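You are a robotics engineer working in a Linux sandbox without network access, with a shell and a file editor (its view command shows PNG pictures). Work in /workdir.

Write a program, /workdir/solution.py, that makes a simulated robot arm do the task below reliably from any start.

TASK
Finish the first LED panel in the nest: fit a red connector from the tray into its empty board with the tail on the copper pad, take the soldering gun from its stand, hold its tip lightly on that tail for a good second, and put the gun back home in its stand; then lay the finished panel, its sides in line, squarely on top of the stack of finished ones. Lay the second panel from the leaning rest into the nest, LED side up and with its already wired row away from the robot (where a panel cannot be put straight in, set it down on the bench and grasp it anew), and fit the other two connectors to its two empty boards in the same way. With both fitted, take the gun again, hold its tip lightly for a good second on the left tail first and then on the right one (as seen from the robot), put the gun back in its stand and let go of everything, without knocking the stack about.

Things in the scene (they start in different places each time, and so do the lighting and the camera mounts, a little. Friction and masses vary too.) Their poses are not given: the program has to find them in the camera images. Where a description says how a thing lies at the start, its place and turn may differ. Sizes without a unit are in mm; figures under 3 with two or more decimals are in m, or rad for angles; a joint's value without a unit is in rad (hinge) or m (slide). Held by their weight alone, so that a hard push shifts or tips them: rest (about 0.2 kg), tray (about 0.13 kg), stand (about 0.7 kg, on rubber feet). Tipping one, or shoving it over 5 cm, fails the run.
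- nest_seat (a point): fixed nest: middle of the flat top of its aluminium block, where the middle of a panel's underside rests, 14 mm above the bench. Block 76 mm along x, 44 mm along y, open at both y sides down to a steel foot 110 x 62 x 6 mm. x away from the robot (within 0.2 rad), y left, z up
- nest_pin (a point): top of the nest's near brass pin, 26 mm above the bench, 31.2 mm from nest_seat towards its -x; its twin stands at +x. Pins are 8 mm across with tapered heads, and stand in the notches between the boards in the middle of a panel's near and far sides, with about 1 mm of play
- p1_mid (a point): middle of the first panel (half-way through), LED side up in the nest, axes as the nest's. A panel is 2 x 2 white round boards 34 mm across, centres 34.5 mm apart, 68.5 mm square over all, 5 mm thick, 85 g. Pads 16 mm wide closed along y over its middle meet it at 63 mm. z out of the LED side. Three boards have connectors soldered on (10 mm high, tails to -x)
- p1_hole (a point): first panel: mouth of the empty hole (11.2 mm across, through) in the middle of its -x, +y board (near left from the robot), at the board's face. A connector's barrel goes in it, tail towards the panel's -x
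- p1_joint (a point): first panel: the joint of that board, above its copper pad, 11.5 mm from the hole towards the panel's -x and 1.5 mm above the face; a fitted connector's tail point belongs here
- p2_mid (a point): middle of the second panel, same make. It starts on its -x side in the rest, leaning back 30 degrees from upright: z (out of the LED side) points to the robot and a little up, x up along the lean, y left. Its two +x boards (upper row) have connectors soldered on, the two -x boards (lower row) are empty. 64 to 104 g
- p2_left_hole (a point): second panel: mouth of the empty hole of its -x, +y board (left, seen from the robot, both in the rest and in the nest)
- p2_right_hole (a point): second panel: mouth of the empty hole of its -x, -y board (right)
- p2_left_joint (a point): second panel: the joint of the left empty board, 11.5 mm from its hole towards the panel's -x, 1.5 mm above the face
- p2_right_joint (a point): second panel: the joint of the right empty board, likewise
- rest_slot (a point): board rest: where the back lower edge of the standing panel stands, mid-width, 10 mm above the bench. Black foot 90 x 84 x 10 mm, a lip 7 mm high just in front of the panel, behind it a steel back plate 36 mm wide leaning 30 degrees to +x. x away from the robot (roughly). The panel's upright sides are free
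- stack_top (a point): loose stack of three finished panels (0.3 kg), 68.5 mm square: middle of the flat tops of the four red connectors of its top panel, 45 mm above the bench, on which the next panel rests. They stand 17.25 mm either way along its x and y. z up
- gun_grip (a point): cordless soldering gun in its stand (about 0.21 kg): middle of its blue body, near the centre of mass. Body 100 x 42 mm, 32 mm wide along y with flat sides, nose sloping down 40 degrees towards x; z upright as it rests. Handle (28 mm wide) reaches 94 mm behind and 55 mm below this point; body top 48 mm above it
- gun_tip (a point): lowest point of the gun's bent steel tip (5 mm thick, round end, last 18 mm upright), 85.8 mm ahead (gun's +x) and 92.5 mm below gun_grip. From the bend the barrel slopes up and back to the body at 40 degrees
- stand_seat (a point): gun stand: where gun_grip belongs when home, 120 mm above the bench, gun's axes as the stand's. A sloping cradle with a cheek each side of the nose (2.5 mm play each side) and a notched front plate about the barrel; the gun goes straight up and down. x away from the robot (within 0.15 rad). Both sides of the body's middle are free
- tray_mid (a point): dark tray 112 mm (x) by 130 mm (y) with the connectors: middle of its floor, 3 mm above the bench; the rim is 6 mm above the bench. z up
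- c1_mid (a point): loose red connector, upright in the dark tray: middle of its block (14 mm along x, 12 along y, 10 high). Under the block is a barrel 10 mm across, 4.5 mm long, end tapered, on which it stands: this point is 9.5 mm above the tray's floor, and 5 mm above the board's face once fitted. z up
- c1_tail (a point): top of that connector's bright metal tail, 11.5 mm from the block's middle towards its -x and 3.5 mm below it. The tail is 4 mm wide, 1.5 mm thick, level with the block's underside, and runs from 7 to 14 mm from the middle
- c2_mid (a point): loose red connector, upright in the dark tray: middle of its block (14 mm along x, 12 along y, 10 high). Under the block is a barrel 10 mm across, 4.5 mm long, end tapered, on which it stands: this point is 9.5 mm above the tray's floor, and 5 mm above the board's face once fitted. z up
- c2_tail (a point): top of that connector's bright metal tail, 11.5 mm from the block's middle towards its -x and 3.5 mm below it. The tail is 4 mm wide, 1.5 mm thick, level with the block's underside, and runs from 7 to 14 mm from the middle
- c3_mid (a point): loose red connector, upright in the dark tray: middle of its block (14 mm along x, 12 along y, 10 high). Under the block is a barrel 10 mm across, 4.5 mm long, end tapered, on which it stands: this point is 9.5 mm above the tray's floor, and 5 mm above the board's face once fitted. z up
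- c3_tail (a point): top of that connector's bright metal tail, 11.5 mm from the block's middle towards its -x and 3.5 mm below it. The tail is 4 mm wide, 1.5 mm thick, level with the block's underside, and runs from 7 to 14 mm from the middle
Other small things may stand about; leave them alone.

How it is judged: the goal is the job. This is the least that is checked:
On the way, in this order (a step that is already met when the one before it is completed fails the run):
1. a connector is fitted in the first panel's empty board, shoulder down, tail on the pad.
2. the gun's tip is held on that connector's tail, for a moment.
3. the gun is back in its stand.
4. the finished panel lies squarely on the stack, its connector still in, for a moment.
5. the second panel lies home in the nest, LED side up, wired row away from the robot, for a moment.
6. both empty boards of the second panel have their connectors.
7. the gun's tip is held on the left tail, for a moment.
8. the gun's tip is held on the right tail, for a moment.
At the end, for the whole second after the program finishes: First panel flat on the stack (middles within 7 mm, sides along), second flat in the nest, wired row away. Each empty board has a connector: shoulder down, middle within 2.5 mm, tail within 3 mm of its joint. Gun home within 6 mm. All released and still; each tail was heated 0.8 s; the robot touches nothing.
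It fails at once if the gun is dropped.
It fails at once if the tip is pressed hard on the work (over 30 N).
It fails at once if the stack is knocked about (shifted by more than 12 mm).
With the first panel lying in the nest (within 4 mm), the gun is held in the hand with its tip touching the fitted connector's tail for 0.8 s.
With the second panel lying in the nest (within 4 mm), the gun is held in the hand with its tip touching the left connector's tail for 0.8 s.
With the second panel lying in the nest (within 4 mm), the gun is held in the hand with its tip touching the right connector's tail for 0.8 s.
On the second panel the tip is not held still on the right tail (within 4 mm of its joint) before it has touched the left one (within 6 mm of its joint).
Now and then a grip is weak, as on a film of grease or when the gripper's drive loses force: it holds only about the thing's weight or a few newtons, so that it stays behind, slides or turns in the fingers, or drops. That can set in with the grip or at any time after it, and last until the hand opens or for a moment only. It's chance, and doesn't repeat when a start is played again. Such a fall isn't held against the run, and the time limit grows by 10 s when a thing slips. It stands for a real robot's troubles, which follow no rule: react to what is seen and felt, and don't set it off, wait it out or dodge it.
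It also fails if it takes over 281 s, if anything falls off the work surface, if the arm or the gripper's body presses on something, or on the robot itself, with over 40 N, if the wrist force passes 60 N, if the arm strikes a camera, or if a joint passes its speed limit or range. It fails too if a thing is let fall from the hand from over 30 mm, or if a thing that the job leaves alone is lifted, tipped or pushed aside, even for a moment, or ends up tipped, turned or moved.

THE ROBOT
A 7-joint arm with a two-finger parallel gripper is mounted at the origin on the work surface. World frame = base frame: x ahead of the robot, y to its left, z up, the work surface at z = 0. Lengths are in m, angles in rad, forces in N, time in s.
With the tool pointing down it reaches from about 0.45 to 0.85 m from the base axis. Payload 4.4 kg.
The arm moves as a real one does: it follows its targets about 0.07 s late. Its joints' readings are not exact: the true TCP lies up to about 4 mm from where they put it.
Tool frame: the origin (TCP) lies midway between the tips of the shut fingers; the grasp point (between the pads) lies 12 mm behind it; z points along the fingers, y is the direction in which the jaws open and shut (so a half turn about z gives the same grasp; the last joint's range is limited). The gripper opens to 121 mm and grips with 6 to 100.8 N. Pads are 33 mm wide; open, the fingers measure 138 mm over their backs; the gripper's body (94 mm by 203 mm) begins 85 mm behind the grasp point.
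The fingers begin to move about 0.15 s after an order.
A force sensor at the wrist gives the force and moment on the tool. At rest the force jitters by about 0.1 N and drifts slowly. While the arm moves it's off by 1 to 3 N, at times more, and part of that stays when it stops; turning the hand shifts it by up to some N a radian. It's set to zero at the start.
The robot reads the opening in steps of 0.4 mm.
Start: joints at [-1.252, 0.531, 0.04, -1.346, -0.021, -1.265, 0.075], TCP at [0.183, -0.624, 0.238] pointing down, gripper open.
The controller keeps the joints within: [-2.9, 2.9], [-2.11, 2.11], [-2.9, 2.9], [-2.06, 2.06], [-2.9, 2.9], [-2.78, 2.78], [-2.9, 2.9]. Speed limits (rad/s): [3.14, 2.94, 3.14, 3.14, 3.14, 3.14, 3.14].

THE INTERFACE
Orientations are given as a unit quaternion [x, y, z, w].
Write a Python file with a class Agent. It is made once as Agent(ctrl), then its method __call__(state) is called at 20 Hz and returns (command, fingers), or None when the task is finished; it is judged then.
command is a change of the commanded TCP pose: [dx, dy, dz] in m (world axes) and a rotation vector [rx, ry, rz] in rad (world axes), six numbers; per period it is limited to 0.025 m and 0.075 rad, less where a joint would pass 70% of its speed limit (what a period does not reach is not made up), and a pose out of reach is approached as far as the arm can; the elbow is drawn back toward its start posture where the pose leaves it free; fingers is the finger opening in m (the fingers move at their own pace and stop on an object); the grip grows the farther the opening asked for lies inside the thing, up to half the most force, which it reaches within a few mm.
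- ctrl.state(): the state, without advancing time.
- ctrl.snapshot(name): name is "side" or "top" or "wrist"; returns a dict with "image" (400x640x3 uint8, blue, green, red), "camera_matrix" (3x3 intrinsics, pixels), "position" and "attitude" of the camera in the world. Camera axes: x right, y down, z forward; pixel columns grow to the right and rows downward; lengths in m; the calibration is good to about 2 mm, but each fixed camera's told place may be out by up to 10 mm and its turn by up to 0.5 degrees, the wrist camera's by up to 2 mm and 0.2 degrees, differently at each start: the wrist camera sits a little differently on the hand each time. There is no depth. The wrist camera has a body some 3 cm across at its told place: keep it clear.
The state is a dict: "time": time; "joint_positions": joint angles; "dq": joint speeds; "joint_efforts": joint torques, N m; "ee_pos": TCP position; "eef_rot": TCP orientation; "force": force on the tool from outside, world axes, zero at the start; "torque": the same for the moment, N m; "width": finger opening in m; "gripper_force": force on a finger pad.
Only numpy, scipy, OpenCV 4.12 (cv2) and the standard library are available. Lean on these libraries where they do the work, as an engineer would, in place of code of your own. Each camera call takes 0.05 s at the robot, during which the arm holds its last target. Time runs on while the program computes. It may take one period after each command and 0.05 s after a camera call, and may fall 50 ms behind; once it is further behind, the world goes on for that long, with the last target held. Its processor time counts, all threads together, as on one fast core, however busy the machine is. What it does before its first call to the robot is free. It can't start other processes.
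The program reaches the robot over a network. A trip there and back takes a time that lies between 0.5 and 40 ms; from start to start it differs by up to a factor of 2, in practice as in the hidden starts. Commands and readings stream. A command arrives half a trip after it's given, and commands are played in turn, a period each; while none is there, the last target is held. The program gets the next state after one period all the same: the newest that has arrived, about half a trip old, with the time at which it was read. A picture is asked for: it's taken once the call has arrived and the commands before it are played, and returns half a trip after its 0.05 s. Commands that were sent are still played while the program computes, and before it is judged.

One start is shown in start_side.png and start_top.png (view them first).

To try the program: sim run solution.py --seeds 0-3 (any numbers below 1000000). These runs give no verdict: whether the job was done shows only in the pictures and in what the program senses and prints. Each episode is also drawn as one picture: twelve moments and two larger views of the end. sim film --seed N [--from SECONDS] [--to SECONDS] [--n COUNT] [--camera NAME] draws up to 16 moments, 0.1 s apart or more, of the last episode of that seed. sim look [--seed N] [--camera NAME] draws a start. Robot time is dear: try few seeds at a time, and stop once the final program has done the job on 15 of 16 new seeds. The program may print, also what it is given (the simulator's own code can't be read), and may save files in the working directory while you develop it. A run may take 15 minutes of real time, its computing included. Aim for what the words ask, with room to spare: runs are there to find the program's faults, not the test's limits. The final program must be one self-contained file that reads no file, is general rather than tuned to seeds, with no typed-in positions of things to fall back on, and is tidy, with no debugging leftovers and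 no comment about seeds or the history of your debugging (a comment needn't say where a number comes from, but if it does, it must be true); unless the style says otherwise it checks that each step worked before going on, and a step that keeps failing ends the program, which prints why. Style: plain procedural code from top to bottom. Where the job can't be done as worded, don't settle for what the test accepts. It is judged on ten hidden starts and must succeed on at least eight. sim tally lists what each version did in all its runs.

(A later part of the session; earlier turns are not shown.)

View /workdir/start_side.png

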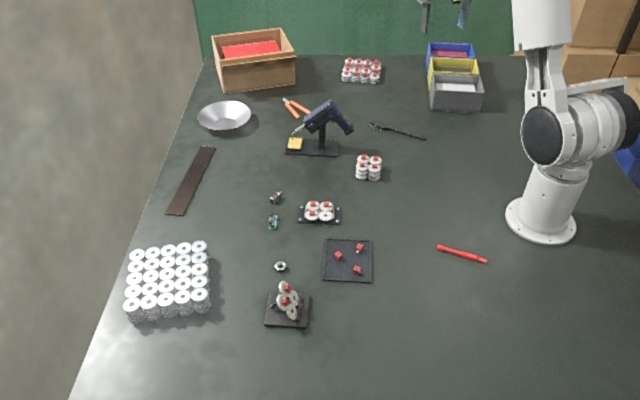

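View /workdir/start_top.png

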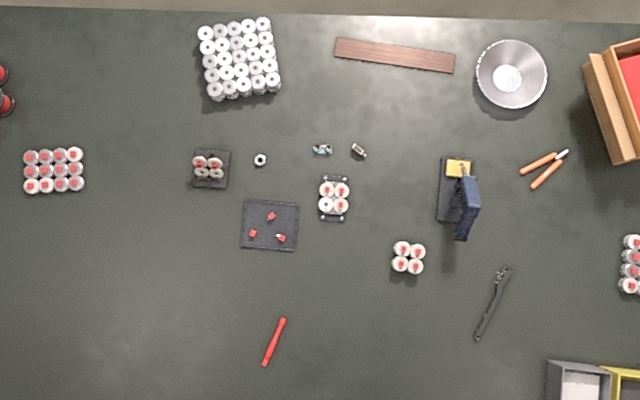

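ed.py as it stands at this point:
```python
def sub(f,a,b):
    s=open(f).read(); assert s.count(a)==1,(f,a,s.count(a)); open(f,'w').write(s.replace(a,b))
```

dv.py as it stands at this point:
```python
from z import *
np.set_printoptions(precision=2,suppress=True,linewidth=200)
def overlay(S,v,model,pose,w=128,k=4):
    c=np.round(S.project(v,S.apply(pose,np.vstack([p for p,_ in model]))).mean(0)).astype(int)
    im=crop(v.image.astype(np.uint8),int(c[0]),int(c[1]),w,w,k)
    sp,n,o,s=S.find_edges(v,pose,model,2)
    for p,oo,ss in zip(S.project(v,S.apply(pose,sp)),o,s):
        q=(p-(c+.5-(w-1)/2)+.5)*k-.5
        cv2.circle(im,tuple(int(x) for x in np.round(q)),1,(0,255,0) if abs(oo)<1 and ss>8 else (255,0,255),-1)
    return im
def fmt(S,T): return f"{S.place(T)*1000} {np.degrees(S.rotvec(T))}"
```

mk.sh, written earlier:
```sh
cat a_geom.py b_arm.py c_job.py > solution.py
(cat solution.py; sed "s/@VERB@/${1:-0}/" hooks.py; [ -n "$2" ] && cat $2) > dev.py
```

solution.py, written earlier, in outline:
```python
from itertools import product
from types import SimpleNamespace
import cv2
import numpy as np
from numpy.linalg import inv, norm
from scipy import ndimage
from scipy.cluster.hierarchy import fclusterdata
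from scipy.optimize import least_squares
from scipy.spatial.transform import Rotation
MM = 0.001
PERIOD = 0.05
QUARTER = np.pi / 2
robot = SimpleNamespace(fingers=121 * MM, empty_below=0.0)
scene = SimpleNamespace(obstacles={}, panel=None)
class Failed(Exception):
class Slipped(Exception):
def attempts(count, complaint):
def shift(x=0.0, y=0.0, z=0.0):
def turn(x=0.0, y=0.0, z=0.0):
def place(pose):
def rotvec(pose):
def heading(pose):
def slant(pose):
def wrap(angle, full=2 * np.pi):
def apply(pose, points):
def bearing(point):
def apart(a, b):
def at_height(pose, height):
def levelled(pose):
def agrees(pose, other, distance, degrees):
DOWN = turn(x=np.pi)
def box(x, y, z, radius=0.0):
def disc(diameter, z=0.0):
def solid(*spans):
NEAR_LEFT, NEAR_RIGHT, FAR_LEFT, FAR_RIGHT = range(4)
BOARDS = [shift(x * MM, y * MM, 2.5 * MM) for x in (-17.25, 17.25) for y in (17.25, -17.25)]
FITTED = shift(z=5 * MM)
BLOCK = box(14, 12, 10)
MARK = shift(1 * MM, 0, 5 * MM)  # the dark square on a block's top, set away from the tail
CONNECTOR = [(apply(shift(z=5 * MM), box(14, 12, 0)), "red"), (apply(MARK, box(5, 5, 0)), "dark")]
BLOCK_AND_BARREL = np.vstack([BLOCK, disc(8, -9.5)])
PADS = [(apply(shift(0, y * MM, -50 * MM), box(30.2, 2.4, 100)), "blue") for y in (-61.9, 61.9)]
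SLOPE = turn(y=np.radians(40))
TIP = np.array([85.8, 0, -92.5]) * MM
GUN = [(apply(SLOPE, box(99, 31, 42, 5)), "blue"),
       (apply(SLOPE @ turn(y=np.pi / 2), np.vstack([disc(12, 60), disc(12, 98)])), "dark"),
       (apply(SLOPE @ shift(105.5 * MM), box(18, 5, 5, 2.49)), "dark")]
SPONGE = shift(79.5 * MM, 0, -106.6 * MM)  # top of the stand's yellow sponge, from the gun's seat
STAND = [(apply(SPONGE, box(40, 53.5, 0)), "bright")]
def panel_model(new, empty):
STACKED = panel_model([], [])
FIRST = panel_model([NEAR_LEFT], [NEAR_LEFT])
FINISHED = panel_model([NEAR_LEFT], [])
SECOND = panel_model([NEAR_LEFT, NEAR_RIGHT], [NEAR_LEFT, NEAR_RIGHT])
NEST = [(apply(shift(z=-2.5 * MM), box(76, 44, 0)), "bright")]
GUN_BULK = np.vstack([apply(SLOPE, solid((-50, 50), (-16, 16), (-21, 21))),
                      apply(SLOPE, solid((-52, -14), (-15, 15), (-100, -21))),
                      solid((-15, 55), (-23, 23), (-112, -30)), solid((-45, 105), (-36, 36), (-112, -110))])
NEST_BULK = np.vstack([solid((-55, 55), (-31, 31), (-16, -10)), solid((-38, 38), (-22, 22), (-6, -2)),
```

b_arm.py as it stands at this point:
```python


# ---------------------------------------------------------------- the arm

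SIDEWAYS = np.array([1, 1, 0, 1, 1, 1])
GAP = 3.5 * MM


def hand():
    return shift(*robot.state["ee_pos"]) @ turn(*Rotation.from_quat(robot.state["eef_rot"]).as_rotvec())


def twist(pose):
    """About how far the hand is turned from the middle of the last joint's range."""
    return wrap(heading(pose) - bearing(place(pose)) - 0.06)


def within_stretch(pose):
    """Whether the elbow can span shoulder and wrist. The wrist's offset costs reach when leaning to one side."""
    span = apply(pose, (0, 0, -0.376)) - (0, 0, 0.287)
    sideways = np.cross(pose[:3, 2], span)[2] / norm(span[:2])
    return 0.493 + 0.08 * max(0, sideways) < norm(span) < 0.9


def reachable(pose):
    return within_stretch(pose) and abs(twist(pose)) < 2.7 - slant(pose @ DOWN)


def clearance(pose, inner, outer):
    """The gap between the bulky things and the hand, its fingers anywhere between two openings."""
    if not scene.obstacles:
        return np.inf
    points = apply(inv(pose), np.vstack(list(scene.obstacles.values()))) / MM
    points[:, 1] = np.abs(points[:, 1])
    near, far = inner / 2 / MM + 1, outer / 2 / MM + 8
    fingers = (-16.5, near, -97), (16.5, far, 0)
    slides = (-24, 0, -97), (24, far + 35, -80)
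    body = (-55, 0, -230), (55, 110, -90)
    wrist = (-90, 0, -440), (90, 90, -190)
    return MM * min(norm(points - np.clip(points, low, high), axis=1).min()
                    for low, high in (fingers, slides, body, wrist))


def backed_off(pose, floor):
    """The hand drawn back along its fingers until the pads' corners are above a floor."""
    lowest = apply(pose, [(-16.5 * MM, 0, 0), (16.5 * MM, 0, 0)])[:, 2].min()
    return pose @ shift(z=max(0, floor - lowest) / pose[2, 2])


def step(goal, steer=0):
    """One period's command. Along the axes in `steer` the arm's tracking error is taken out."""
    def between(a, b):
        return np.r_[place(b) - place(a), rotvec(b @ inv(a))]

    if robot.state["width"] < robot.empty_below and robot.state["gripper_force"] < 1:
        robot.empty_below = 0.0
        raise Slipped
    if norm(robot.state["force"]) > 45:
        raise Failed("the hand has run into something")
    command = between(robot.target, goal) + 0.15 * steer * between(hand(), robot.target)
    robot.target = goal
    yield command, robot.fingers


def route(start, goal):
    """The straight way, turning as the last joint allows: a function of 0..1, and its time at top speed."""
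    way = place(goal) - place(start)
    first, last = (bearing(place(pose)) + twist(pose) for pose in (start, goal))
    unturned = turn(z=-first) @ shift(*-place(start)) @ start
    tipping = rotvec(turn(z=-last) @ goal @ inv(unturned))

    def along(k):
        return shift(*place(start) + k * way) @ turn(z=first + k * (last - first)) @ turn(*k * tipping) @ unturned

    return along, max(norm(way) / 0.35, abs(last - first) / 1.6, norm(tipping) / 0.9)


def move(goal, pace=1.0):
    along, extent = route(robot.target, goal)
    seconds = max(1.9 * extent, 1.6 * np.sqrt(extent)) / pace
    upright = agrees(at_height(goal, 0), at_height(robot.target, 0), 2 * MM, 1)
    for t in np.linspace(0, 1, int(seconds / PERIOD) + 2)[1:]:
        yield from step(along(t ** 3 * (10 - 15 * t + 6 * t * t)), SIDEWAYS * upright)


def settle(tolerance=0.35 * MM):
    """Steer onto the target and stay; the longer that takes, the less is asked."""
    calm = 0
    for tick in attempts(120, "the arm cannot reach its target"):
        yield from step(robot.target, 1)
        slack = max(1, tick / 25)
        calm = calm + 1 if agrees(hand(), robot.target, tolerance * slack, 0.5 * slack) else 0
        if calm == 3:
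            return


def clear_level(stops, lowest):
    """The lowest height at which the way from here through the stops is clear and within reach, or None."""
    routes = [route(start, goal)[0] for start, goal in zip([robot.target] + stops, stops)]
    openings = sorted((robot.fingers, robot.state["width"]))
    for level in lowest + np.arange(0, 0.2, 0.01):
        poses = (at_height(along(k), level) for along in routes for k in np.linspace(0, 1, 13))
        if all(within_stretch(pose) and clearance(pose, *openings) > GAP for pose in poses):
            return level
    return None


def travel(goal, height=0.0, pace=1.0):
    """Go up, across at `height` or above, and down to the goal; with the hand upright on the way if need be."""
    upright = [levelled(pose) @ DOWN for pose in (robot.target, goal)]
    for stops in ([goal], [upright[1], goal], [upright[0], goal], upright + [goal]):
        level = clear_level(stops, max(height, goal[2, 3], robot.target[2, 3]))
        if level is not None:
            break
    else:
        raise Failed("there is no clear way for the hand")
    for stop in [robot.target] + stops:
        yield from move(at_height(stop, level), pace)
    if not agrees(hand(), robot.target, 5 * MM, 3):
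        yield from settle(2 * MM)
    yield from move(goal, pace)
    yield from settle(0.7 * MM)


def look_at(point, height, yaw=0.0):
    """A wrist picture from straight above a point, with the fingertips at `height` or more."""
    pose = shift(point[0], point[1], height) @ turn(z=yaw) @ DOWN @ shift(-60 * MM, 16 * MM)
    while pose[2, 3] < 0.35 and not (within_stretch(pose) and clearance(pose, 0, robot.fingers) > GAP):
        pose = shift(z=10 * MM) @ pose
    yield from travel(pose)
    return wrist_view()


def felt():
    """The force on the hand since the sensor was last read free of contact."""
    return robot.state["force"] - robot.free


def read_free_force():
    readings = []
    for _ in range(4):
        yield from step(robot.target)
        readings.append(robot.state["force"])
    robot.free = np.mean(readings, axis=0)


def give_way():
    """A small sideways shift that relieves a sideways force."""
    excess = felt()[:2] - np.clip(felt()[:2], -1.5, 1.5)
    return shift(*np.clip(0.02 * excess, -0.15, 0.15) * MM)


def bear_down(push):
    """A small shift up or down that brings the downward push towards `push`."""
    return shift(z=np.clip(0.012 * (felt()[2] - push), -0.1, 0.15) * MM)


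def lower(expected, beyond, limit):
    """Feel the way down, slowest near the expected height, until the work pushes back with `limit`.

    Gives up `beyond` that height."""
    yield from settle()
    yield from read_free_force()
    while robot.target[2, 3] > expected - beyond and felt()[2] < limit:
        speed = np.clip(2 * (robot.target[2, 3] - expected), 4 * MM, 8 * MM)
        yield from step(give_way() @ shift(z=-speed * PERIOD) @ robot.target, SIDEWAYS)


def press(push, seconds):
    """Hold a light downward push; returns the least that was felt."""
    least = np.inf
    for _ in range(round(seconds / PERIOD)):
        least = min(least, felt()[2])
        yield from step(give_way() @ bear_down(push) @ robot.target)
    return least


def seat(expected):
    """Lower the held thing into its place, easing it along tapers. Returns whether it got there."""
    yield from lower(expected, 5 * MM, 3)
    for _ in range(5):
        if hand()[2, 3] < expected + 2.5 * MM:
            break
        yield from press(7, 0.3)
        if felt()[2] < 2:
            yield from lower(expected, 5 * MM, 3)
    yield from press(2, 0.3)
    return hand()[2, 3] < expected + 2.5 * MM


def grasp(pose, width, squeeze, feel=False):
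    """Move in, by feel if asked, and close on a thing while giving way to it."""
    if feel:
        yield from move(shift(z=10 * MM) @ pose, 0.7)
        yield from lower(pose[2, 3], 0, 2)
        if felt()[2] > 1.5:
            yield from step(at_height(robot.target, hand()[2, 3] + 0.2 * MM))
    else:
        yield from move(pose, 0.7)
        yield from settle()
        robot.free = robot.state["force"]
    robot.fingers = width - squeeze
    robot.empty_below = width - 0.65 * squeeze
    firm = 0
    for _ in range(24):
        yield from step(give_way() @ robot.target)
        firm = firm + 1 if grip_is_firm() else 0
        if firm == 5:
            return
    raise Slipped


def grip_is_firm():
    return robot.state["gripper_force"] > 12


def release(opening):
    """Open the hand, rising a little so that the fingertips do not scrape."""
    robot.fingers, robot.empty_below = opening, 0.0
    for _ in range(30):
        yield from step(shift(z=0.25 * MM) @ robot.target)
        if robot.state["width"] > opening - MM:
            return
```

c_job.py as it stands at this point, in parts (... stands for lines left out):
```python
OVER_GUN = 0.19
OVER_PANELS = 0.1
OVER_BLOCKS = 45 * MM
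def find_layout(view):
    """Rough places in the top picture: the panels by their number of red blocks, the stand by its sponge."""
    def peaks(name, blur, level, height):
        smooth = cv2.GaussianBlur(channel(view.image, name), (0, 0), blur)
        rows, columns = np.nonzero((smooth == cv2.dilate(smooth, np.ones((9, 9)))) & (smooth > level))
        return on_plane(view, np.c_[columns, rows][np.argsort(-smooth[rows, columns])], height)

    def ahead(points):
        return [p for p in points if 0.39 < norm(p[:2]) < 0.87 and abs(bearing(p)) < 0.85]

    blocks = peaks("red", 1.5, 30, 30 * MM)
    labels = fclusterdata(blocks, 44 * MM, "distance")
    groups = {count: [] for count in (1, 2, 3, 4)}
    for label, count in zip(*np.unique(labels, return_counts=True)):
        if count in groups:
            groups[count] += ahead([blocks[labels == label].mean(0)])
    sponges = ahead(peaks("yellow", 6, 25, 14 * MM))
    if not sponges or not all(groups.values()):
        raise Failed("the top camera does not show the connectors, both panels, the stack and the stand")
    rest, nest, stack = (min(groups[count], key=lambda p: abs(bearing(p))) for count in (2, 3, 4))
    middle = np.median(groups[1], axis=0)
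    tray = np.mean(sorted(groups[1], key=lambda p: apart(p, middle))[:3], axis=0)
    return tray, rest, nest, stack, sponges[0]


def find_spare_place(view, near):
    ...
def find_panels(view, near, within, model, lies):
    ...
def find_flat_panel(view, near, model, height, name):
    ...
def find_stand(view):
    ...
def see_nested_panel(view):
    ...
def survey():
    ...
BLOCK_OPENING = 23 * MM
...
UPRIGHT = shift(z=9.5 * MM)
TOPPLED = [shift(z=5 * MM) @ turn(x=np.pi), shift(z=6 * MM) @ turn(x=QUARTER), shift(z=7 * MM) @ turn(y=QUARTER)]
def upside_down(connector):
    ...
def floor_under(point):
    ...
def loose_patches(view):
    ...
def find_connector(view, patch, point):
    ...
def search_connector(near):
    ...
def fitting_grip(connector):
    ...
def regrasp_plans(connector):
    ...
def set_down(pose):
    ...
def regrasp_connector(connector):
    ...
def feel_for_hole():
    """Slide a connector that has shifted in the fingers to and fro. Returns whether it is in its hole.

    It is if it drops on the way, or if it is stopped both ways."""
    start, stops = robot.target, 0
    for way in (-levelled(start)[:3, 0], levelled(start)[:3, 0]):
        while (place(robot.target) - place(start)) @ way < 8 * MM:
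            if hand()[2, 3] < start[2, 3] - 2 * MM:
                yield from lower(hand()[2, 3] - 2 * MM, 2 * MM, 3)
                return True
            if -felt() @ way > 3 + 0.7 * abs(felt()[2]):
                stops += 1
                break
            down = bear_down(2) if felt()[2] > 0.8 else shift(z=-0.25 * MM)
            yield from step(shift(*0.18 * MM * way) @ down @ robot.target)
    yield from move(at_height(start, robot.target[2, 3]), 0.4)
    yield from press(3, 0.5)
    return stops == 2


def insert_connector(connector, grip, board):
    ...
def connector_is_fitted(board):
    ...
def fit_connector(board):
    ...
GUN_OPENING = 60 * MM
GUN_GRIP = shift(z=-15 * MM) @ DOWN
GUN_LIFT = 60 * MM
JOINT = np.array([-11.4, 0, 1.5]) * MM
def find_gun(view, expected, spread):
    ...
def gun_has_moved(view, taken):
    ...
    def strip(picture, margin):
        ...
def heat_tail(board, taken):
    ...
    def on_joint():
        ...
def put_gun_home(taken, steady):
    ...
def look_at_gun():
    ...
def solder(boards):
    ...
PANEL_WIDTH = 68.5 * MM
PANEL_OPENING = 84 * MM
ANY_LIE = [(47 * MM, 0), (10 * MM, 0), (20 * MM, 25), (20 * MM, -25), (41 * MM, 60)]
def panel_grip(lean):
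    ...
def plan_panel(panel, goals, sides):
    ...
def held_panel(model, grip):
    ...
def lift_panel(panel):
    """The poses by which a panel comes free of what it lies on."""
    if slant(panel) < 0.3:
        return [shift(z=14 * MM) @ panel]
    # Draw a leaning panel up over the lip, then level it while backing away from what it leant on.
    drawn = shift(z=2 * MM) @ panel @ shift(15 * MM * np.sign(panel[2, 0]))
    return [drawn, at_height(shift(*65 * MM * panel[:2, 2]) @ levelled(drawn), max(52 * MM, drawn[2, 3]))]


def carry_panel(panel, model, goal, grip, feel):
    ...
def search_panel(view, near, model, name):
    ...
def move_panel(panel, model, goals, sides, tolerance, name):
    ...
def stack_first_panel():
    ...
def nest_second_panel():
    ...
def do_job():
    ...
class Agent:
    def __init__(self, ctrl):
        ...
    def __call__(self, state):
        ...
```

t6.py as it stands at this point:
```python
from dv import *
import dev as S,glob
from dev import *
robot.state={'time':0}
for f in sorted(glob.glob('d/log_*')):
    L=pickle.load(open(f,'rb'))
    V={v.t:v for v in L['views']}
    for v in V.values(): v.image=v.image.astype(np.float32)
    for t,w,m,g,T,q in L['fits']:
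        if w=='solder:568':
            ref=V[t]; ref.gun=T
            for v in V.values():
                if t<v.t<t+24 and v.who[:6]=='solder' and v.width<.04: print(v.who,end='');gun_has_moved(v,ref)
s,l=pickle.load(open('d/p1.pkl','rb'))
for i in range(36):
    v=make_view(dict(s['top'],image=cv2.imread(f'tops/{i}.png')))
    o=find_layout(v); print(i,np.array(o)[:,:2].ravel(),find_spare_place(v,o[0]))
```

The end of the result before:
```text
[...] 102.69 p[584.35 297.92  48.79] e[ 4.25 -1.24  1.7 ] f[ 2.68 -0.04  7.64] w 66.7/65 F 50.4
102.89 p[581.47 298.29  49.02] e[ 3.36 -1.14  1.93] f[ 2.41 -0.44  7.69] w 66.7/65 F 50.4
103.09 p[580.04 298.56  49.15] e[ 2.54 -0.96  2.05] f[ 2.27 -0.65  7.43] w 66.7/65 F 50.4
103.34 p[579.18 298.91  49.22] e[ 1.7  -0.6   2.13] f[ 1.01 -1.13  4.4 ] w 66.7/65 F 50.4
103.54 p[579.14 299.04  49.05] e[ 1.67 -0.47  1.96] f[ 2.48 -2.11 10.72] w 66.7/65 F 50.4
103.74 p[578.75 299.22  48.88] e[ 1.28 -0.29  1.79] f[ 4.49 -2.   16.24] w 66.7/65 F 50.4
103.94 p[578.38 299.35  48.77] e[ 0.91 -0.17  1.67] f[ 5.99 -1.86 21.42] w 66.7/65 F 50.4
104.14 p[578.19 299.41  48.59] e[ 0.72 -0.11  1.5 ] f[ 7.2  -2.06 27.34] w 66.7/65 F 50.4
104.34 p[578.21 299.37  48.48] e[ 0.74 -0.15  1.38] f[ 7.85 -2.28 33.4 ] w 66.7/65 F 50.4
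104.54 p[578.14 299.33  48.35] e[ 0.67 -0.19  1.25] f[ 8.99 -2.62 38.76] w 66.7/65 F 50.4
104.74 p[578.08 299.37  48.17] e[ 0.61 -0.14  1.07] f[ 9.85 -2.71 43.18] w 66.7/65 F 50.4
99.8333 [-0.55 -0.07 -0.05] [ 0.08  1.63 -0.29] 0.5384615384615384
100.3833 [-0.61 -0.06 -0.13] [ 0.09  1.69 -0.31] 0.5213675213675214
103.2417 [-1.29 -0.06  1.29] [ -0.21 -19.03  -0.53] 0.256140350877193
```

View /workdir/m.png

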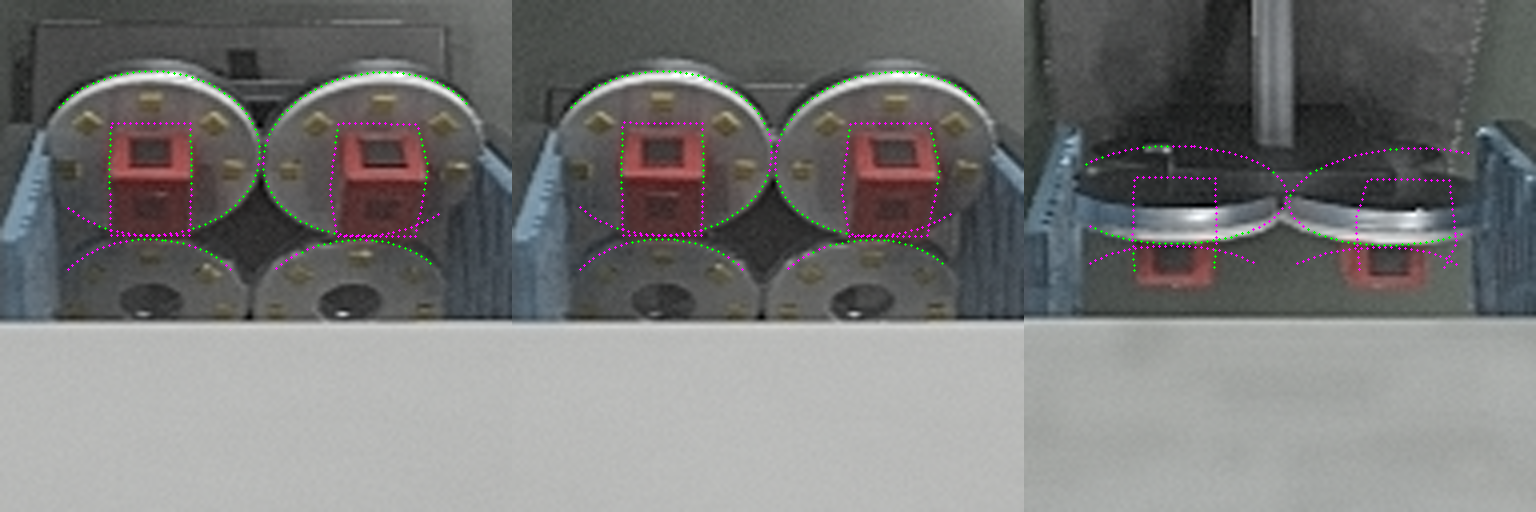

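```bash
cd /workdir; python3 - <<'E'
from ed import sub
f='c_job.py'
sub('b_arm.py','''    """Steer onto the target and stay; the longer that takes, the less is asked."""
    calm = 0
''','''    """Steer onto the target, unless something is in the way. The longer that takes, the less is asked."""
    calm, force = 0, robot.state["force"]
''')
sub('b_arm.py','        if calm == 3:\n','        if calm == 3 or norm(robot.state["force"] - force) > 8:\n')
sub('b_arm.py','robot.state["gripper_force"] < 1:','robot.state["gripper_force"] < 0.2:')
sub(f,'> 3 + 0.7 * abs(felt()[2]):','> 3.5:')
sub(f,'''    start, stops = robot.target, 0
''','''    yield from press(2, 0.3)
    start, stops = robot.target, 0
''')
sub(f,'''    return [drawn, at_height(shift(*65 * MM * panel[:2, 2]) @ levelled(drawn), max(52 * MM, drawn[2, 3]))]
''','''    level = at_height(shift(*65 * MM * panel[:2, 2]) @ levelled(drawn), max(52 * MM, drawn[2, 3]))
    along, _ = route(drawn, level)
    return [drawn, along(0.3), level]
''')
sub(f,'fclusterdata(blocks, 44 * MM','fclusterdata(blocks, 43 * MM')
E
sh mk.sh 1; cat > t11.py <<'E'
from dv import *
import solution as S,glob
from solution import *
from scipy.spatial.distance import pdist,squareform
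s,l=pickle.load(open('d/p1.pkl','rb')); D=[]
for i in range(36):
    v=make_view(dict(s['top'],image=cv2.imread(f'tops/{i}.png')))
    sm=cv2.GaussianBlur(channel(v.image,'red'),(0,0),1.5); P=on_plane(v,np.argwhere((sm==cv2.dilate(sm,np.ones((9,9))))&(sm>30))[:,::-1],.03)
    P=P[(P[:,0]>.36)&(abs(P[:,1])<.5)]; D+=list((squareform(pdist(P))+np.eye(len(P))).min(1)*1000)
D=np.sort(D); print('spacing',D[D<43][-3:],D[D>43][:3])
R=[];Q={}
for f in sorted(glob.glob('d/log_*')):
    L=pickle.load(open(f,'rb'))
    if not hasattr(L['scene'],'wired'): continue
    scene.__dict__.update(L['scene'].__dict__)
    for t,w,m,g,T,q in L['fits']: Q.setdefault(w.split(':')[0],[]).append(q)
    for v in L['views']:
        if v.who.startswith('look_at') and apart(place(v.camera),scene.tray)<.015:
            v.image=v.image.astype(np.float32)
            for patch,p in loose_patches(v):
                if apart(p,scene.tray)>.06: continue
                g=at_height(patch_pose(v,patch,floor_under(p)+.013),floor_under(p))
                r=sorted([fit(v,CONNECTOR,g@turn(z=k*QUARTER)@UPRIGHT,(3,3,0,0,0,.3),(3,3,2)) for k in range(4)],key=lambda a:-a[1])
                sp=np.array([[(x,y,0) for y in (-1,0,1)] for x in (0,-5.5)])*MM
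                a,b=sample(v.image,project(v,apply(r[0][0]@MARK,sp)))[...,2].mean(1)
                R.append((r[0][1],r[0][1]-r[1][1],a/b,len(patch)*(apply(inv(v.camera),p)[2]/.321)**2,apart(p,scene.tray)*1000))
print(len(R));print(np.percentile(R,[0,5,50,95,100],axis=0))
for k,v in Q.items(): print(k,np.percentile(v,[0,5,50]))
E
python3 t11.py
```

```bash
cd /workdir; cat c_job.py; awk 'length>120' solution.py | wc -l; wc -l solution.py
```

```text
spacing [38.63 38.72 38.72] [52.28 52.28 52.86]
130
[[  0.9    0.05   0.73 210.08  30.79]
 [  0.95   0.1    0.74 214.34  30.88]
 [  1.     0.18   0.8  227.83  37.2 ]
 [  1.     0.21   0.85 244.78  41.37]
 [  1.     0.21   0.86 254.58  45.1 ]]
calibrate_mount [0.68 0.68 0.88]
best_fit [0.   0.03 0.6 ]
find_panels [0.2  0.29 0.53]
find_flat_panel [0.93 0.96 0.98]
insert_connector [0.85 0.92 0.99]
see_nested_panel [0.6  0.88 0.95]
connector_is_fitted [0.09 0.11 0.99]
look_at_gun [0.   0.56 0.68]
solder [0.33 0.57 0.64]
carry_panel [0.69 0.72 0.86]
held_panel [0.17 0.63 0.8 ]
move_panel [0.   0.09 0.97]
find_gun [0.07 0.08 0.71]
search_panel [0.87 0.87 0.88]
```

```text


# ---------------------------------------------------------------- finding things

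OVER_GUN = 0.19
OVER_PANELS = 0.1
OVER_BLOCKS = 45 * MM


def find_layout(view):
    """Rough places in the top picture: the panels by their number of red blocks, the stand by its sponge."""
    def peaks(name, blur, level, height):
        smooth = cv2.GaussianBlur(channel(view.image, name), (0, 0), blur)
        rows, columns = np.nonzero((smooth == cv2.dilate(smooth, np.ones((9, 9)))) & (smooth > level))
        return on_plane(view, np.c_[columns, rows][np.argsort(-smooth[rows, columns])], height)

    def ahead(points):
        return [p for p in points if 0.39 < norm(p[:2]) < 0.87 and abs(bearing(p)) < 0.85]

    blocks = peaks("red", 1.5, 30, 30 * MM)
    labels = fclusterdata(blocks, 43 * MM, "distance")
    groups = {count: [] for count in (1, 2, 3, 4)}
    for label, count in zip(*np.unique(labels, return_counts=True)):
        if count in groups:
            groups[count] += ahead([blocks[labels == label].mean(0)])
    sponges = ahead(peaks("yellow", 6, 25, 14 * MM))
    if not sponges or not all(groups.values()):
        raise Failed("the top camera does not show the connectors, both panels, the stack and the stand")
    rest, nest, stack = (min(groups[count], key=lambda p: abs(bearing(p))) for count in (2, 3, 4))
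    middle = np.median(groups[1], axis=0)
    tray = np.mean(sorted(groups[1], key=lambda p: apart(p, middle))[:3], axis=0)
    return tray, rest, nest, stack, sponges[0]


def find_spare_place(view, near):
    """A bare patch of bench, well within reach, for setting a thing down to grasp it anew."""
    edges = cv2.Canny(view.image.astype(np.uint8), 60, 120)
    room = cv2.distanceTransform(255 - edges, cv2.DIST_L2, 3) * view.camera[2, 3] / view.matrix[0, 0]
    spots = np.array([(r * np.cos(a), r * np.sin(a), 0) for r in (0.53, 0.56, 0.59)
                      for a in np.arange(-0.9, 0.9, 0.03)])
    free = np.minimum(sample(room, project(view, spots)[None])[0], 0.12)
    return spots[np.argmax(free - 0.15 * norm(spots - near, axis=1))]


def find_panels(view, near, within, model, lies):
    """Panels near a point, best fit first. `lies` lists the heights and leans (degrees) to start from.

    Each pair of red blocks is tried as the panel's far row."""
    patches = blobs(view, "red", 30)
    found = []
    for height, degrees in lies:
        lean = turn(y=-np.radians(degrees))
        row = apply(lean, (17.25 * MM, 0, 8.5 * MM))
        blocks = [patch_place(view, patch, height + row[2]) for patch in patches]
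        for left, right in product([b for b in blocks if apart(b, near) < within], repeat=2):
            if abs(norm(left - right) - 34 * MM) < 5 * MM:
                guess = shift(*(left + right) / 2) @ turn(z=bearing(left - right) - QUARTER) @ shift(*-row) @ lean
                found.append(fit(view, model, guess, (5, 5, 10, 0.15, 0.15, 0.1), (6, 4, 3, 2, 2)))
    return [pose for pose, agreement in sorted(found, key=lambda f: -f[1]) if agreement > 0.55]


def find_flat_panel(view, near, model, height, name):
    for panel in find_panels(view, near, 70 * MM, model, [(height, 0)]):
        if apart(place(panel), near) < 45 * MM:
            return fit(view, model, levelled(panel), (3, 3, 5, 0, 0, 0.05))[0]
    raise Failed(f"the wrist camera does not find {name}")


def find_stand(view):
    guesses = [patch_pose(view, patch, 14 * MM) @ inv(SPONGE) for patch in blobs(view, "yellow", 35)
               if len(patch) > 400]
    stand, agreement = best_fit(view, STAND, guesses, (5, 5, 1, 0, 0, 0.1), (6, 4, 2, 2))
    if agreement < 0.4:
        raise Failed("the wrist camera does not find the gun's stand")
    return stand


def see_nested_panel(view):
    """Update the pose of the panel in the nest."""
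    panel, agreement = fit(view, scene.boards, scene.panel, (3, 3, 0.3, 0, 0, 0.05))
    if agreement < 0.4:
        raise Failed("the panel is no longer to be seen in the nest")
    scene.panel = panel


def survey():
    top = make_view(robot.ctrl.snapshot("top"))
    tray, rest, nest, stack, sponge = find_layout(top)
    views = []
    for point, height in ((sponge, OVER_GUN), (stack, OVER_GUN), (nest, OVER_PANELS)):
        views.append((yield from look_at(point, height)))
    calibrate_mount(views)
    for view in views:
        view.camera = view.hand @ robot.mount
    scene.stand = find_stand(views[0])
    scene.stack = find_flat_panel(views[1], stack, STACKED, 32.5 * MM, "the stack")
    scene.nest = scene.panel = find_flat_panel(views[2], nest, FIRST, 16.5 * MM, "the first panel")
    scene.boards, scene.wired = FIRST[:4], [NEAR_RIGHT, FAR_LEFT, FAR_RIGHT]
    scene.bench = scene.nest[2, 3] - 16.5 * MM
    top_error = np.mean([place(scene.nest @ BOARDS[i]) for i in scene.wired], axis=0) - nest
    scene.tray, scene.rest = tray + top_error, rest + top_error
    spare = find_spare_place(top, tray) + top_error
    scene.spare = shift(spare[0], spare[1], scene.bench) @ turn(z=bearing(spare))
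    scene.obstacles = {"gun": apply(scene.stand, GUN_BULK), "nest": apply(scene.nest, NEST_BULK),
                       "stack": apply(scene.stack, STACK_BULK),
                       "rest": scene.rest * (1, 1, 0) + solid((-25, 25), (-42, 42), (60, 75))}


# ---------------------------------------------------------------- connectors

BLOCK_OPENING = 23 * MM
# The ways a connector can lie, each with the height of its middle.
UPRIGHT = shift(z=9.5 * MM)
TOPPLED = [shift(z=5 * MM) @ turn(x=np.pi), shift(z=6 * MM) @ turn(x=QUARTER), shift(z=7 * MM) @ turn(y=QUARTER)]


def upside_down(connector):
    return connector[2, 2] < -0.7


def floor_under(point):
    """The height of what a loose connector rests on there."""
    x, y, _ = np.abs(apply(inv(scene.nest), point)) / MM
    if max(x, y) < 34:
        return scene.bench + 19 * MM
    if x < 55 and y < 31:
        return scene.bench + 6 * MM
    return scene.bench + np.interp(apart(point, scene.tray) / MM, (50, 85), (3, 0)) * MM


def loose_patches(view):
    """The red patches that may be loose connectors, each with its place."""
    wired = [place(scene.panel @ BOARDS[i]) for i in scene.wired]
    found = []
    for patch in blobs(view, "red", 30):
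        on_panel = patch_place(view, patch, scene.bench + 26 * MM)
        point = patch_place(view, patch, floor_under(on_panel) + 10 * MM)
        area = len(patch) * (apply(inv(view.camera), point)[2] / view.matrix[0, 0] / MM) ** 2
        high_up = patch_place(view, patch, 50 * MM)
        if (80 < area < 450 and min(apart(on_panel, block) for block in wired) > 8 * MM
                and apart(high_up, place(scene.stack)) > 45 * MM and apart(high_up, scene.rest) > 35 * MM):
            found.append((patch, point))
    return found


def find_connector(view, patch, point):
    """The pose of the connector that makes a red patch, or None."""
    ground = at_height(patch_pose(view, patch, floor_under(point) + 13 * MM), floor_under(point))
    guesses = [ground @ turn(z=k * QUARTER) @ UPRIGHT for k in range(4)]
    connector, agreement = best_fit(view, CONNECTOR, guesses, (3, 3, 0, 0, 0, 0.3), (3, 3, 2))
    spots = np.array([[(x, y, 0) for y in (-1, 0, 1)] for x in (0, -5.5)]) * MM
    on_mark, off_mark = sample(view.image, project(view, apply(connector @ MARK, spots)))[..., 2].mean(1)
    if agreement > 0.7 and on_mark < 0.94 * off_mark:
        return connector
    guesses = [ground @ turn(z=k * np.pi / 4) for k in range(8)]
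    fits = [best_fit(view, [(apply(lie, BLOCK_AND_BARREL), "red")], guesses, (3, 3, 0, 0, 0, 0.3), (4, 3, 2, 2))
            for lie in TOPPLED]
    best = np.argmax([agreement for _, agreement in fits])
    connector, agreement = fits[best][0] @ TOPPLED[best], fits[best][1]
    if upside_down(connector):
        spots = np.array([[(x, y, -5) for y in range(-5, 6)] for x in (-11, 11)]) * MM
        contrast = sample(view.image, project(view, apply(connector, spots)))[..., 1].std(1)
        connector = connector @ turn(z=np.pi * contrast.argmax())
    return connector if agreement > 0.7 else None


def search_connector(near):
    """The connector that was last left near a point, or else the handiest one in the tray."""
    if near is None:
        view = yield from look_at(scene.tray, OVER_BLOCKS)
        seen = [find_connector(view, patch, point) for patch, point in loose_patches(view)
                if apart(point, scene.tray) < 60 * MM]
        upright = [c for c in seen if c is not None and slant(c) < 0.1]
        if upright:
            return min(upright, key=lambda c: (fitting_grip(c) is None, abs(twist(c))))
        near = scene.tray
    for height, within in ((OVER_BLOCKS, 50 * MM), (0.25, 0.25)):
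        view = yield from look_at(near, height)
        spots = [point for _, point in loose_patches(view) if apart(point, near) < within]
        for spot in sorted(spots, key=lambda p: apart(p, near)):
            if height > OVER_BLOCKS or apart(spot, place(view.camera)) > 18 * MM:
                view = yield from look_at(spot, OVER_BLOCKS)
            for patch, point in loose_patches(view):
                connector = find_connector(view, patch, point) if apart(point, spot) < 12 * MM else None
                if connector is not None:
                    return connector
    raise Failed("no loose connector is to be found")


def fitting_grip(connector):
    """A hold, in the connector's frame, with which it can go straight into a board; or None.

    The pads sit forward of its middle, so that they clear the nest's pin."""
    if slant(connector) > 0.1:
        return None
    for lean in np.radians([0, 3, -3, 6, -6, -9, -12]):
        grip = backed_off(turn(y=lean) @ shift(8.5 * MM, 0, -2.5 * MM) @ DOWN, -4 * MM)
        pick, put = connector @ grip, scene.panel @ BOARDS[NEAR_LEFT] @ grip
        if reachable(pick) and reachable(put) and clearance(pick, 12 * MM, BLOCK_OPENING) > MM:
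            return grip
    return None


def regrasp_plans(connector):
    """Ways to stand a connector up, or else to set it down turned handier: pick pose, put pose, width."""
    floor = floor_under(place(connector))
    # The jaws close along the y axis of one of these frames: across the block, along it, or from end to end.
    jaws = [(connector @ turn(z=k * QUARTER), (14 if k % 2 else 12) * MM) for k in range(4)]
    jaws += [(connector @ turn(x=k * QUARTER), 14.5 * MM) for k in (-1, 1)]
    for righting, extra, k in product((True, False), np.radians([0, 6, -6, 12, -12, 18, -18]), range(6)):
        frame, width = jaws[k]
        meets_tail = k in (1, 3)
        if abs(frame[2, 1]) > 0.2 or (meets_tail and upside_down(connector)) or (righting and k > 3):
            continue
        level = shift(*place(connector)) @ turn(z=bearing(frame[:, 1]) - QUARTER)
        pitch = np.arctan2(connector[:, 2] @ level[:, 0], connector[2, 2])
        if upside_down(connector):
            pitch = np.pi * (1 - k)  # turn it over with the tail going up
        undo = righting * np.clip(pitch, -QUARTER, QUARTER)
        lean = undo / 2 + extra
        up = np.cos(slant(connector) - abs(undo))
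        aside = 14 * np.sign(pitch) if meets_tail and up < 0.7 else -10 * np.sin(lean)
        pick = backed_off(level @ turn(y=lean) @ DOWN @ shift(aside * MM, 0, 1.5 * MM), floor)
        if not reachable(pick) or clearance(pick, width, BLOCK_OPENING) < MM:
            continue
        spot = scene.spare @ shift(z=(9.5 if up > 0.7 else 6.5) * MM)
        motions = [spot @ turn(z=yaw) @ turn(y=-undo) @ inv(level) for yaw in np.arange(12) * np.pi / 6]
        # The side that the next grasp leans to should face away from the robot.
        side = connector[:3, :3] @ (up, 0, 1 - abs(up))
        for motion in sorted(motions, key=lambda m: -scene.spare[:3, 0] @ m[:3, :3] @ side):
            put = backed_off(motion @ pick, scene.bench)
            if reachable(put) and clearance(put, width, BLOCK_OPENING) > GAP:
                yield pick, put, width


def set_down(pose):
    yield from travel(shift(z=9 * MM) @ pose, OVER_BLOCKS, 0.8)
    yield from lower(pose[2, 3], 8 * MM, 2)
    yield from release(BLOCK_OPENING)


def regrasp_connector(connector):
    plan = next(regrasp_plans(connector), None)
    if plan is None:
        raise Failed("a connector lies where the hand cannot take it")
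    pick, put, width = plan
    yield from travel(shift(z=20 * MM) @ pick, OVER_BLOCKS)
    yield from grasp(pick, width, 2.5 * MM, feel=True)
    yield from set_down(put)


def feel_for_hole():
    """Slide a connector that has shifted in the fingers to and fro. Returns whether it is in its hole.

    It is if it drops on the way, or if it is stopped both ways."""
    yield from press(2, 0.3)
    start, stops = robot.target, 0
    for way in (-levelled(start)[:3, 0], levelled(start)[:3, 0]):
        while (place(robot.target) - place(start)) @ way < 8 * MM:
            if hand()[2, 3] < start[2, 3] - 2 * MM:
                yield from lower(hand()[2, 3] - 2 * MM, 2 * MM, 3)
                return True
            if -felt() @ way > 3.5:
                stops += 1
                break
            down = bear_down(2) if felt()[2] > 0.8 else shift(z=-0.25 * MM)
            yield from step(shift(*0.18 * MM * way) @ down @ robot.target)
    yield from move(at_height(start, robot.target[2, 3]), 0.4)
    yield from press(3, 0.5)
    return stops == 2


def insert_connector(connector, grip, board):
    """Take an upright connector and push it into a board; if it will not go in, set it aside."""
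    look = shift(z=20 * MM) @ connector @ shift(-40 * MM) @ grip
    while not within_stretch(look) and look[2, 3] < 0.2:
        look = shift(z=10 * MM) @ look
    yield from travel(look, OVER_BLOCKS)
    seen, agreement = fit(wrist_view(), CONNECTOR, connector, (3, 3, 0, 0, 0, 0.1), (5, 3, 2))
    connector = seen if agreement > 0.6 else connector
    yield from move(shift(z=15 * MM) @ connector @ grip)
    yield from grasp(connector @ grip, 12 * MM, 1.8 * MM, feel=apart(place(connector), scene.tray) > 50 * MM)

    fitted = scene.panel @ BOARDS[board] @ FITTED
    yield from travel(shift(z=20 * MM) @ fitted @ shift(-12 * MM) @ grip, pace=0.8)
    see_nested_panel(wrist_view())
    put = scene.panel @ BOARDS[board] @ FITTED @ grip
    yield from move(shift(z=17 * MM) @ put)
    yield from move(shift(z=11 * MM) @ put, 0.6)
    if (yield from seat(put[2, 3])) or (yield from feel_for_hole()):
        yield from release(18 * MM)
    else:
        yield from set_down(scene.spare @ UPRIGHT @ grip)


def connector_is_fitted(board):
    view = yield from look_at(place(scene.panel @ BOARDS[board]), OVER_BLOCKS, heading(scene.panel))
    see_nested_panel(view)
    fitted = scene.panel @ BOARDS[board] @ FITTED
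    connector, agreement = fit(view, CONNECTOR, fitted, (3, 3, 0, 0, 0, 0.2), (4, 3, 2))
    return agreement > 0.7 and agrees(connector, fitted, 1.4 * MM, 6)


def fit_connector(board):
    left_at = None
    for _ in attempts(8, "a connector will not go into its board"):
        robot.fingers = BLOCK_OPENING
        connector = yield from search_connector(left_at)
        grip = fitting_grip(connector)
        try:
            if grip is None:
                yield from regrasp_connector(connector)
            else:
                yield from insert_connector(connector, grip, board)
        except Slipped:
            print("A connector slipped.")
            yield from release(18 * MM)
        left_at = place(robot.target)
        if apart(left_at, place(scene.panel)) < 50 * MM and (yield from connector_is_fitted(board)):
            scene.wired.append(board)
            return


# ---------------------------------------------------------------- the gun

GUN_OPENING = 60 * MM
GUN_GRIP = shift(z=-15 * MM) @ DOWN
GUN_LIFT = 60 * MM
JOINT = np.array([-11.4, 0, 1.5]) * MM


def find_gun(view, expected, spread):
    """The gun, with its tip against the sponge, when it may have slid or swung from where it is expected."""
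    guesses = [expected @ shift(x * MM, 0, z * MM) @ turn(y=pitch)
               for x in (0, -8, 8) for z in (0, -15, -30) for pitch in np.arange(-0.45, 0.5, 0.09)]
    gun, _ = best_fit(view, GUN, guesses, spread, (5, 3, 3))
    return fit(view, GUN, gun, spread, (3, 3))


def gun_has_moved(view, taken):
    """Whether the rings on the barrel and the nose's edge have left the pixels they had when it was taken."""
    def strip(picture, margin):
        rows = np.arange(front[1] - margin, nose[1] + margin, 0.5)
        columns = front[0] + (rows - front[1]) * (nose[0] - front[0]) / (nose[1] - front[1])
        pixels = np.c_[columns, rows][:, None] + [(k, 0) for k in range(-2, 3)]
        return np.diff(np.log(sample(picture.image, pixels).mean(1) + 20), axis=0)

    front, nose = project(taken, apply(taken.gun @ SLOPE, np.array([(88, 0, 6), (42, 0, 21)]) * MM)).round()
    match = cv2.matchTemplate(strip(view, 4), strip(taken, 0), cv2.TM_CCOEFF_NORMED).ravel()
    return match.max() < 0.5 or abs(match.argmax() - 8) > 2


def heat_tail(board, taken):
    """Hold the tip on a board's tail. Returns whether it stayed there, with the gun steady in the hand."""
    def on_joint():
        return shift(*apply(scene.panel @ BOARDS[board], JOINT) - apply(taken.gun, TIP)) @ taken.hand

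    yield from travel(shift(z=22 * MM) @ on_joint(), pace=0.8)
    view = wrist_view()
    if gun_has_moved(view, taken) or not grip_is_firm():
        return False
    see_nested_panel(view)
    touch = on_joint()
    yield from move(shift(z=8 * MM) @ touch, 0.6)
    yield from lower(touch[2, 3], 5 * MM, 1.2)
    heated = abs(hand()[2, 3] - touch[2, 3]) < 4 * MM
    if heated:
        least = yield from press(2.5, 1.5)
        heated = (least > 0.7 and apart(place(hand()), place(touch)) < 1.2 * MM
                  and not gun_has_moved(wrist_view(), taken))
    yield from move(shift(z=22 * MM) @ robot.target, 0.8)
    return heated


def put_gun_home(taken, steady):
    held = inv(taken.hand) @ taken.gun
    yield from travel(shift(z=GUN_LIFT if steady else GUN_LIFT + 30 * MM) @ scene.stand @ inv(held), pace=0.8)
    view = wrist_view()
    feel_from = 8 * MM
    if not steady or gun_has_moved(view, taken):
        gun, agreement = find_gun(view, view.hand @ held, (5, 0, 8, 0, 0.1, 0))
        held = inv(view.hand) @ gun if agreement > 0.4 else held
        feel_from = 25 * MM
        yield from move(shift(z=GUN_LIFT) @ scene.stand @ inv(held), 0.8)
    home = scene.stand @ inv(held)
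    yield from move(shift(z=feel_from) @ home, 0.6)
    yield from lower(home[2, 3], feel_from, 3)


def look_at_gun():
    """The gun's pose on its stand, and whether that is home."""
    robot.fingers = GUN_OPENING
    yield from travel(at_height(scene.stand @ GUN_GRIP, OVER_GUN))
    view = wrist_view()
    scene.stand = find_stand(view)
    gun, agreement = fit(view, GUN, scene.stand, (3, 3, 1, 0, 0.05, 0.03), (4, 3, 3))
    if agreement > 0.42 and agrees(gun, scene.stand, 3.5 * MM, 3.5):
        return scene.stand, True
    gun, agreement = find_gun(view, shift(z=15 * MM) @ scene.stand, (5, 5, 5, 0.03, 0.1, 0.05))
    if agreement < 0.42:
        raise Failed("the gun has fallen off its stand")
    return gun, False


def solder(boards):
    """Heat the boards' tails in order. A gun that shifts in the hand is put home and taken anew."""
    for _ in attempts(6, "the tails cannot be heated and the gun put home"):
        gun, home = yield from look_at_gun()
        if home and not boards:
            return
        try:
            yield from grasp(gun @ GUN_GRIP, 32 * MM, 7 * MM)
            taken = wrist_view()
            taken.gun, _ = fit(taken, GUN, taken.hand @ inv(GUN_GRIP), (3, 0.2, 0.3, 0, 0.01, 0.003), (4, 3, 3))
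            yield from move(shift(z=GUN_LIFT) @ robot.target, 0.6)
            steady = home and grip_is_firm() and not gun_has_moved(wrist_view(), taken)
            while steady and boards:
                steady = yield from heat_tail(boards[0], taken)
                if steady:
                    boards = boards[1:]
            if not steady:
                print("The gun is not steady in the hand.")
            yield from put_gun_home(taken, steady)
        except Slipped:
            print("The gun slipped.")
        yield from release(GUN_OPENING)


# ---------------------------------------------------------------- panels

PANEL_WIDTH = 68.5 * MM
PANEL_OPENING = 84 * MM
ANY_LIE = [(47 * MM, 0), (10 * MM, 0), (20 * MM, 25), (20 * MM, -25), (41 * MM, 60)]


def panel_grip(lean):
    """The hand on a panel's sides, leaning towards its +x, just deep enough to hold both rows."""
    return turn(y=lean) @ DOWN @ shift(z=max(7.5, 17.25 * np.sin(abs(lean)) - 1) * MM)


def plan_panel(panel, goals, sides):
    """The first goal, and a hold in the panel's frame, with reach and room at both ends.

    The hand shares the panel's lean between picking and putting. The spare place is the last resort."""
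    choices = list(product(goals, sides))
    choices += product([scene.spare @ shift(z=2.5 * MM) @ turn(z=yaw) for yaw in (0, 1.5, -1.5)], range(4))
    roomy, cramped = (2 * MM, scene.bench + 0.5 * MM), (0.2 * MM, panel[2, 3] - 2 * MM - 17 * MM * slant(panel))
    for (gap, floor), (goal, k), extra in product((roomy, cramped), choices, sorted(range(-21, 22, 3), key=abs)):
        frame = panel @ turn(z=k * QUARTER)
        lean = np.arctan2(frame[2, 0], frame[2, 2]) / 2 + np.radians(extra)
        grip = inv(panel) @ backed_off(frame @ panel_grip(lean), floor)
        if all(reachable(pose @ grip) and clearance(pose @ grip, PANEL_WIDTH, PANEL_OPENING) > gap
               for pose in (panel, goal)):
            return goal, grip
    raise Failed("a panel lies where the hand cannot take it")


def held_panel(model, grip):
    """A wrist picture, the panel's pose in the hand as seen in it, and how well that fits."""
    view = wrist_view()
    panel, agreement = fit(view, model, view.hand @ inv(grip), (4, 0.3, 4, 0.01, 0.1, 0.02))
    return view, inv(view.hand) @ panel, agreement


def lift_panel(panel):
    """The poses by which a panel comes free of what it lies on."""
    if slant(panel) < 0.3:
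        return [shift(z=14 * MM) @ panel]
    # Draw a leaning panel up over the lip, then level it while backing away from what it leant on.
    drawn = shift(z=2 * MM) @ panel @ shift(15 * MM * np.sign(panel[2, 0]))
    level = at_height(shift(*65 * MM * panel[:2, 2]) @ levelled(drawn), max(52 * MM, drawn[2, 3]))
    along, _ = route(drawn, level)
    return [drawn, along(0.3), level]


def carry_panel(panel, model, goal, grip, feel):
    """Take a panel and lower it onto the goal. One that shifts in the hand while coming free is put down again."""
    robot.fingers = PANEL_OPENING
    yield from travel(panel @ grip @ shift(-12 * MM, 0, -50 * MM))
    seen, agreement = fit(wrist_view(), model, panel, (3, 3, 2, 0, 0, 0.03))
    if agreement > 0.5:
        if goal is not scene.nest:
            goal = shift(*(place(seen) - place(panel))[:2]) @ goal  # both were seen from on high, and err alike
        panel = seen
    yield from move(panel @ grip @ shift(z=-25 * MM))
    yield from grasp(shift(z=-1.5 * MM * feel) @ panel @ grip, PANEL_WIDTH, 3.2 * MM, feel)
    grip = inv(panel) @ hand()
    _, taken, agreement_then = held_panel(model, grip)

    for stop in lift_panel(panel):
        yield from move(stop @ grip, 0.75)
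        _, now, agreement = held_panel(model, grip)
        if agreement < 0.7 * agreement_then or not agrees(now, taken, 4 * MM, 8) or not grip_is_firm():
            yield from lower(scene.bench + 10 * MM, 10 * MM, 2)
            raise Slipped
    passes_stack = min(apart(place(pose), place(scene.stack)) for pose in (panel, goal)) < 85 * MM
    height = at_height(goal, 62 * MM if passes_stack else 40 * MM) @ grip
    yield from travel(shift(z=18 * MM) @ goal @ grip, height[2, 3], 0.8)

    view, now, agreement = held_panel(model, grip)
    if goal is scene.nest:
        hide(view, apply(view.hand @ now, box(70, 70, 5)))
        seen, nest_agreement = fit(view, NEST, goal, (3, 3, 0.3, 0, 0, 0.01))
        goal = seen if nest_agreement > 0.6 else goal
    if agreement > 0.7 * agreement_then and not agrees(now, taken, 2.5 * MM, 7):
        corrected = inv(now) @ taken @ grip
        grip = corrected if reachable(goal @ corrected) else grip
    put = goal @ grip
    yield from move(shift(z=14 * MM) @ put, 0.6)
    yield from seat(backed_off(put, scene.bench)[2, 3])


def search_panel(view, near, model, name):
    """A panel that is not where it was meant to go, in the given view or in a wider one."""
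    for wider in (False, True):
        if wider:
            view = yield from look_at(near - (70 * MM, 0, 0), 0.25)
        for panel in find_panels(view, near, 0.25, model, ANY_LIE):
            if apart(place(panel), place(scene.stack)) > 12 * MM or panel[2, 3] > scene.stack[2, 3] + 7 * MM:
                view = yield from look_at(apply(panel, (0, 0, 60 * MM)), OVER_PANELS)
                return fit(view, model, panel, (5, 5, 8, 0.1, 0.1, 0.1))[0]
    raise Failed(f"{name} is not to be found lying LED side up")


def move_panel(panel, model, goals, sides, tolerance, name):
    """Bring a panel to one of its goals, fetching it again from wherever it slips. Returns its pose there."""
    for attempt in attempts(5, f"{name} cannot be laid in its place"):
        goal, grip = plan_panel(panel, goals, sides)
        try:
            yield from carry_panel(panel, model, goal, grip, feel=attempt > 0)
        except Slipped:
            print("A panel slipped.")
        yield from release(PANEL_OPENING)
        left_at = place(robot.target @ inv(grip))
        view = yield from look_at(left_at - (20 * MM, 0, 0), OVER_PANELS)
        panel, agreement = fit(view, model, goal, (5, 5, 5, 0.1, 0.1, 0.1))
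        if agreement < 0.75 or not agrees(panel, goal, 7 * MM, 15):
            panel = yield from search_panel(view, left_at, model, name)
        if slant(panel) < np.radians(4):
            panel = levelled(panel)
        if any(agrees(panel, wanted, tolerance, 4) for wanted in goals):
            return panel


def stack_first_panel():
    goals = [scene.stack @ shift(z=15 * MM) @ turn(z=k * QUARTER) for k in range(4)]
    goals.sort(key=lambda goal: abs(heading(goal)))
    see_nested_panel((yield from look_at(place(scene.panel), OVER_GUN)))
    scene.stack = yield from move_panel(scene.panel, FINISHED, goals, (0, 2, 1, 3), 5 * MM, "the first panel")
    scene.obstacles["stack"] = apply(scene.stack, STACK_BULK)
    view, block = wrist_view(), place(scene.stack @ BOARDS[NEAR_LEFT] @ FITTED)
    if not any(apart(patch_place(view, patch, block[2]), block) < 3.5 * MM for patch in blobs(view, "red", 25)):
        raise Failed("the first panel has lost its connector")


def nest_second_panel():
    view = yield from look_at(scene.rest - (55 * MM, 0, 0), OVER_PANELS)
    found = find_panels(view, scene.rest, 70 * MM, SECOND, [(41 * MM, 60)])
    if not found:
        raise Failed("the wrist camera does not find the second panel")
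    scene.obstacles["rest"] = apply(found[0], REST_BULK)
    panel = yield from move_panel(found[0], SECOND, [scene.nest], (0,), 3.5 * MM, "the second panel")
    scene.panel = at_height(levelled(panel), scene.nest[2, 3])
    scene.boards, scene.wired = SECOND[:4], [FAR_LEFT, FAR_RIGHT]


# ---------------------------------------------------------------- the job

def do_job():
    robot.target = hand()
    robot.mount = robot.told_mount = inv(hand()) @ make_view(robot.ctrl.snapshot("wrist")).camera
    try:
        yield from survey()
        yield from fit_connector(NEAR_LEFT)
        yield from solder([NEAR_LEFT])
        yield from stack_first_panel()
        yield from nest_second_panel()
        yield from fit_connector(NEAR_LEFT)
        yield from fit_connector(NEAR_RIGHT)
        yield from solder([NEAR_LEFT, NEAR_RIGHT])
        print("Job done.")
    except Failed as reason:
        print(f"Stopped: {reason}.")


class Agent:
    def __init__(self, ctrl):
        robot.ctrl = ctrl
        self.job = do_job()

    def __call__(self, state):
        robot.state = state
        return next(self.job, None)
0
1134 solution.py
```

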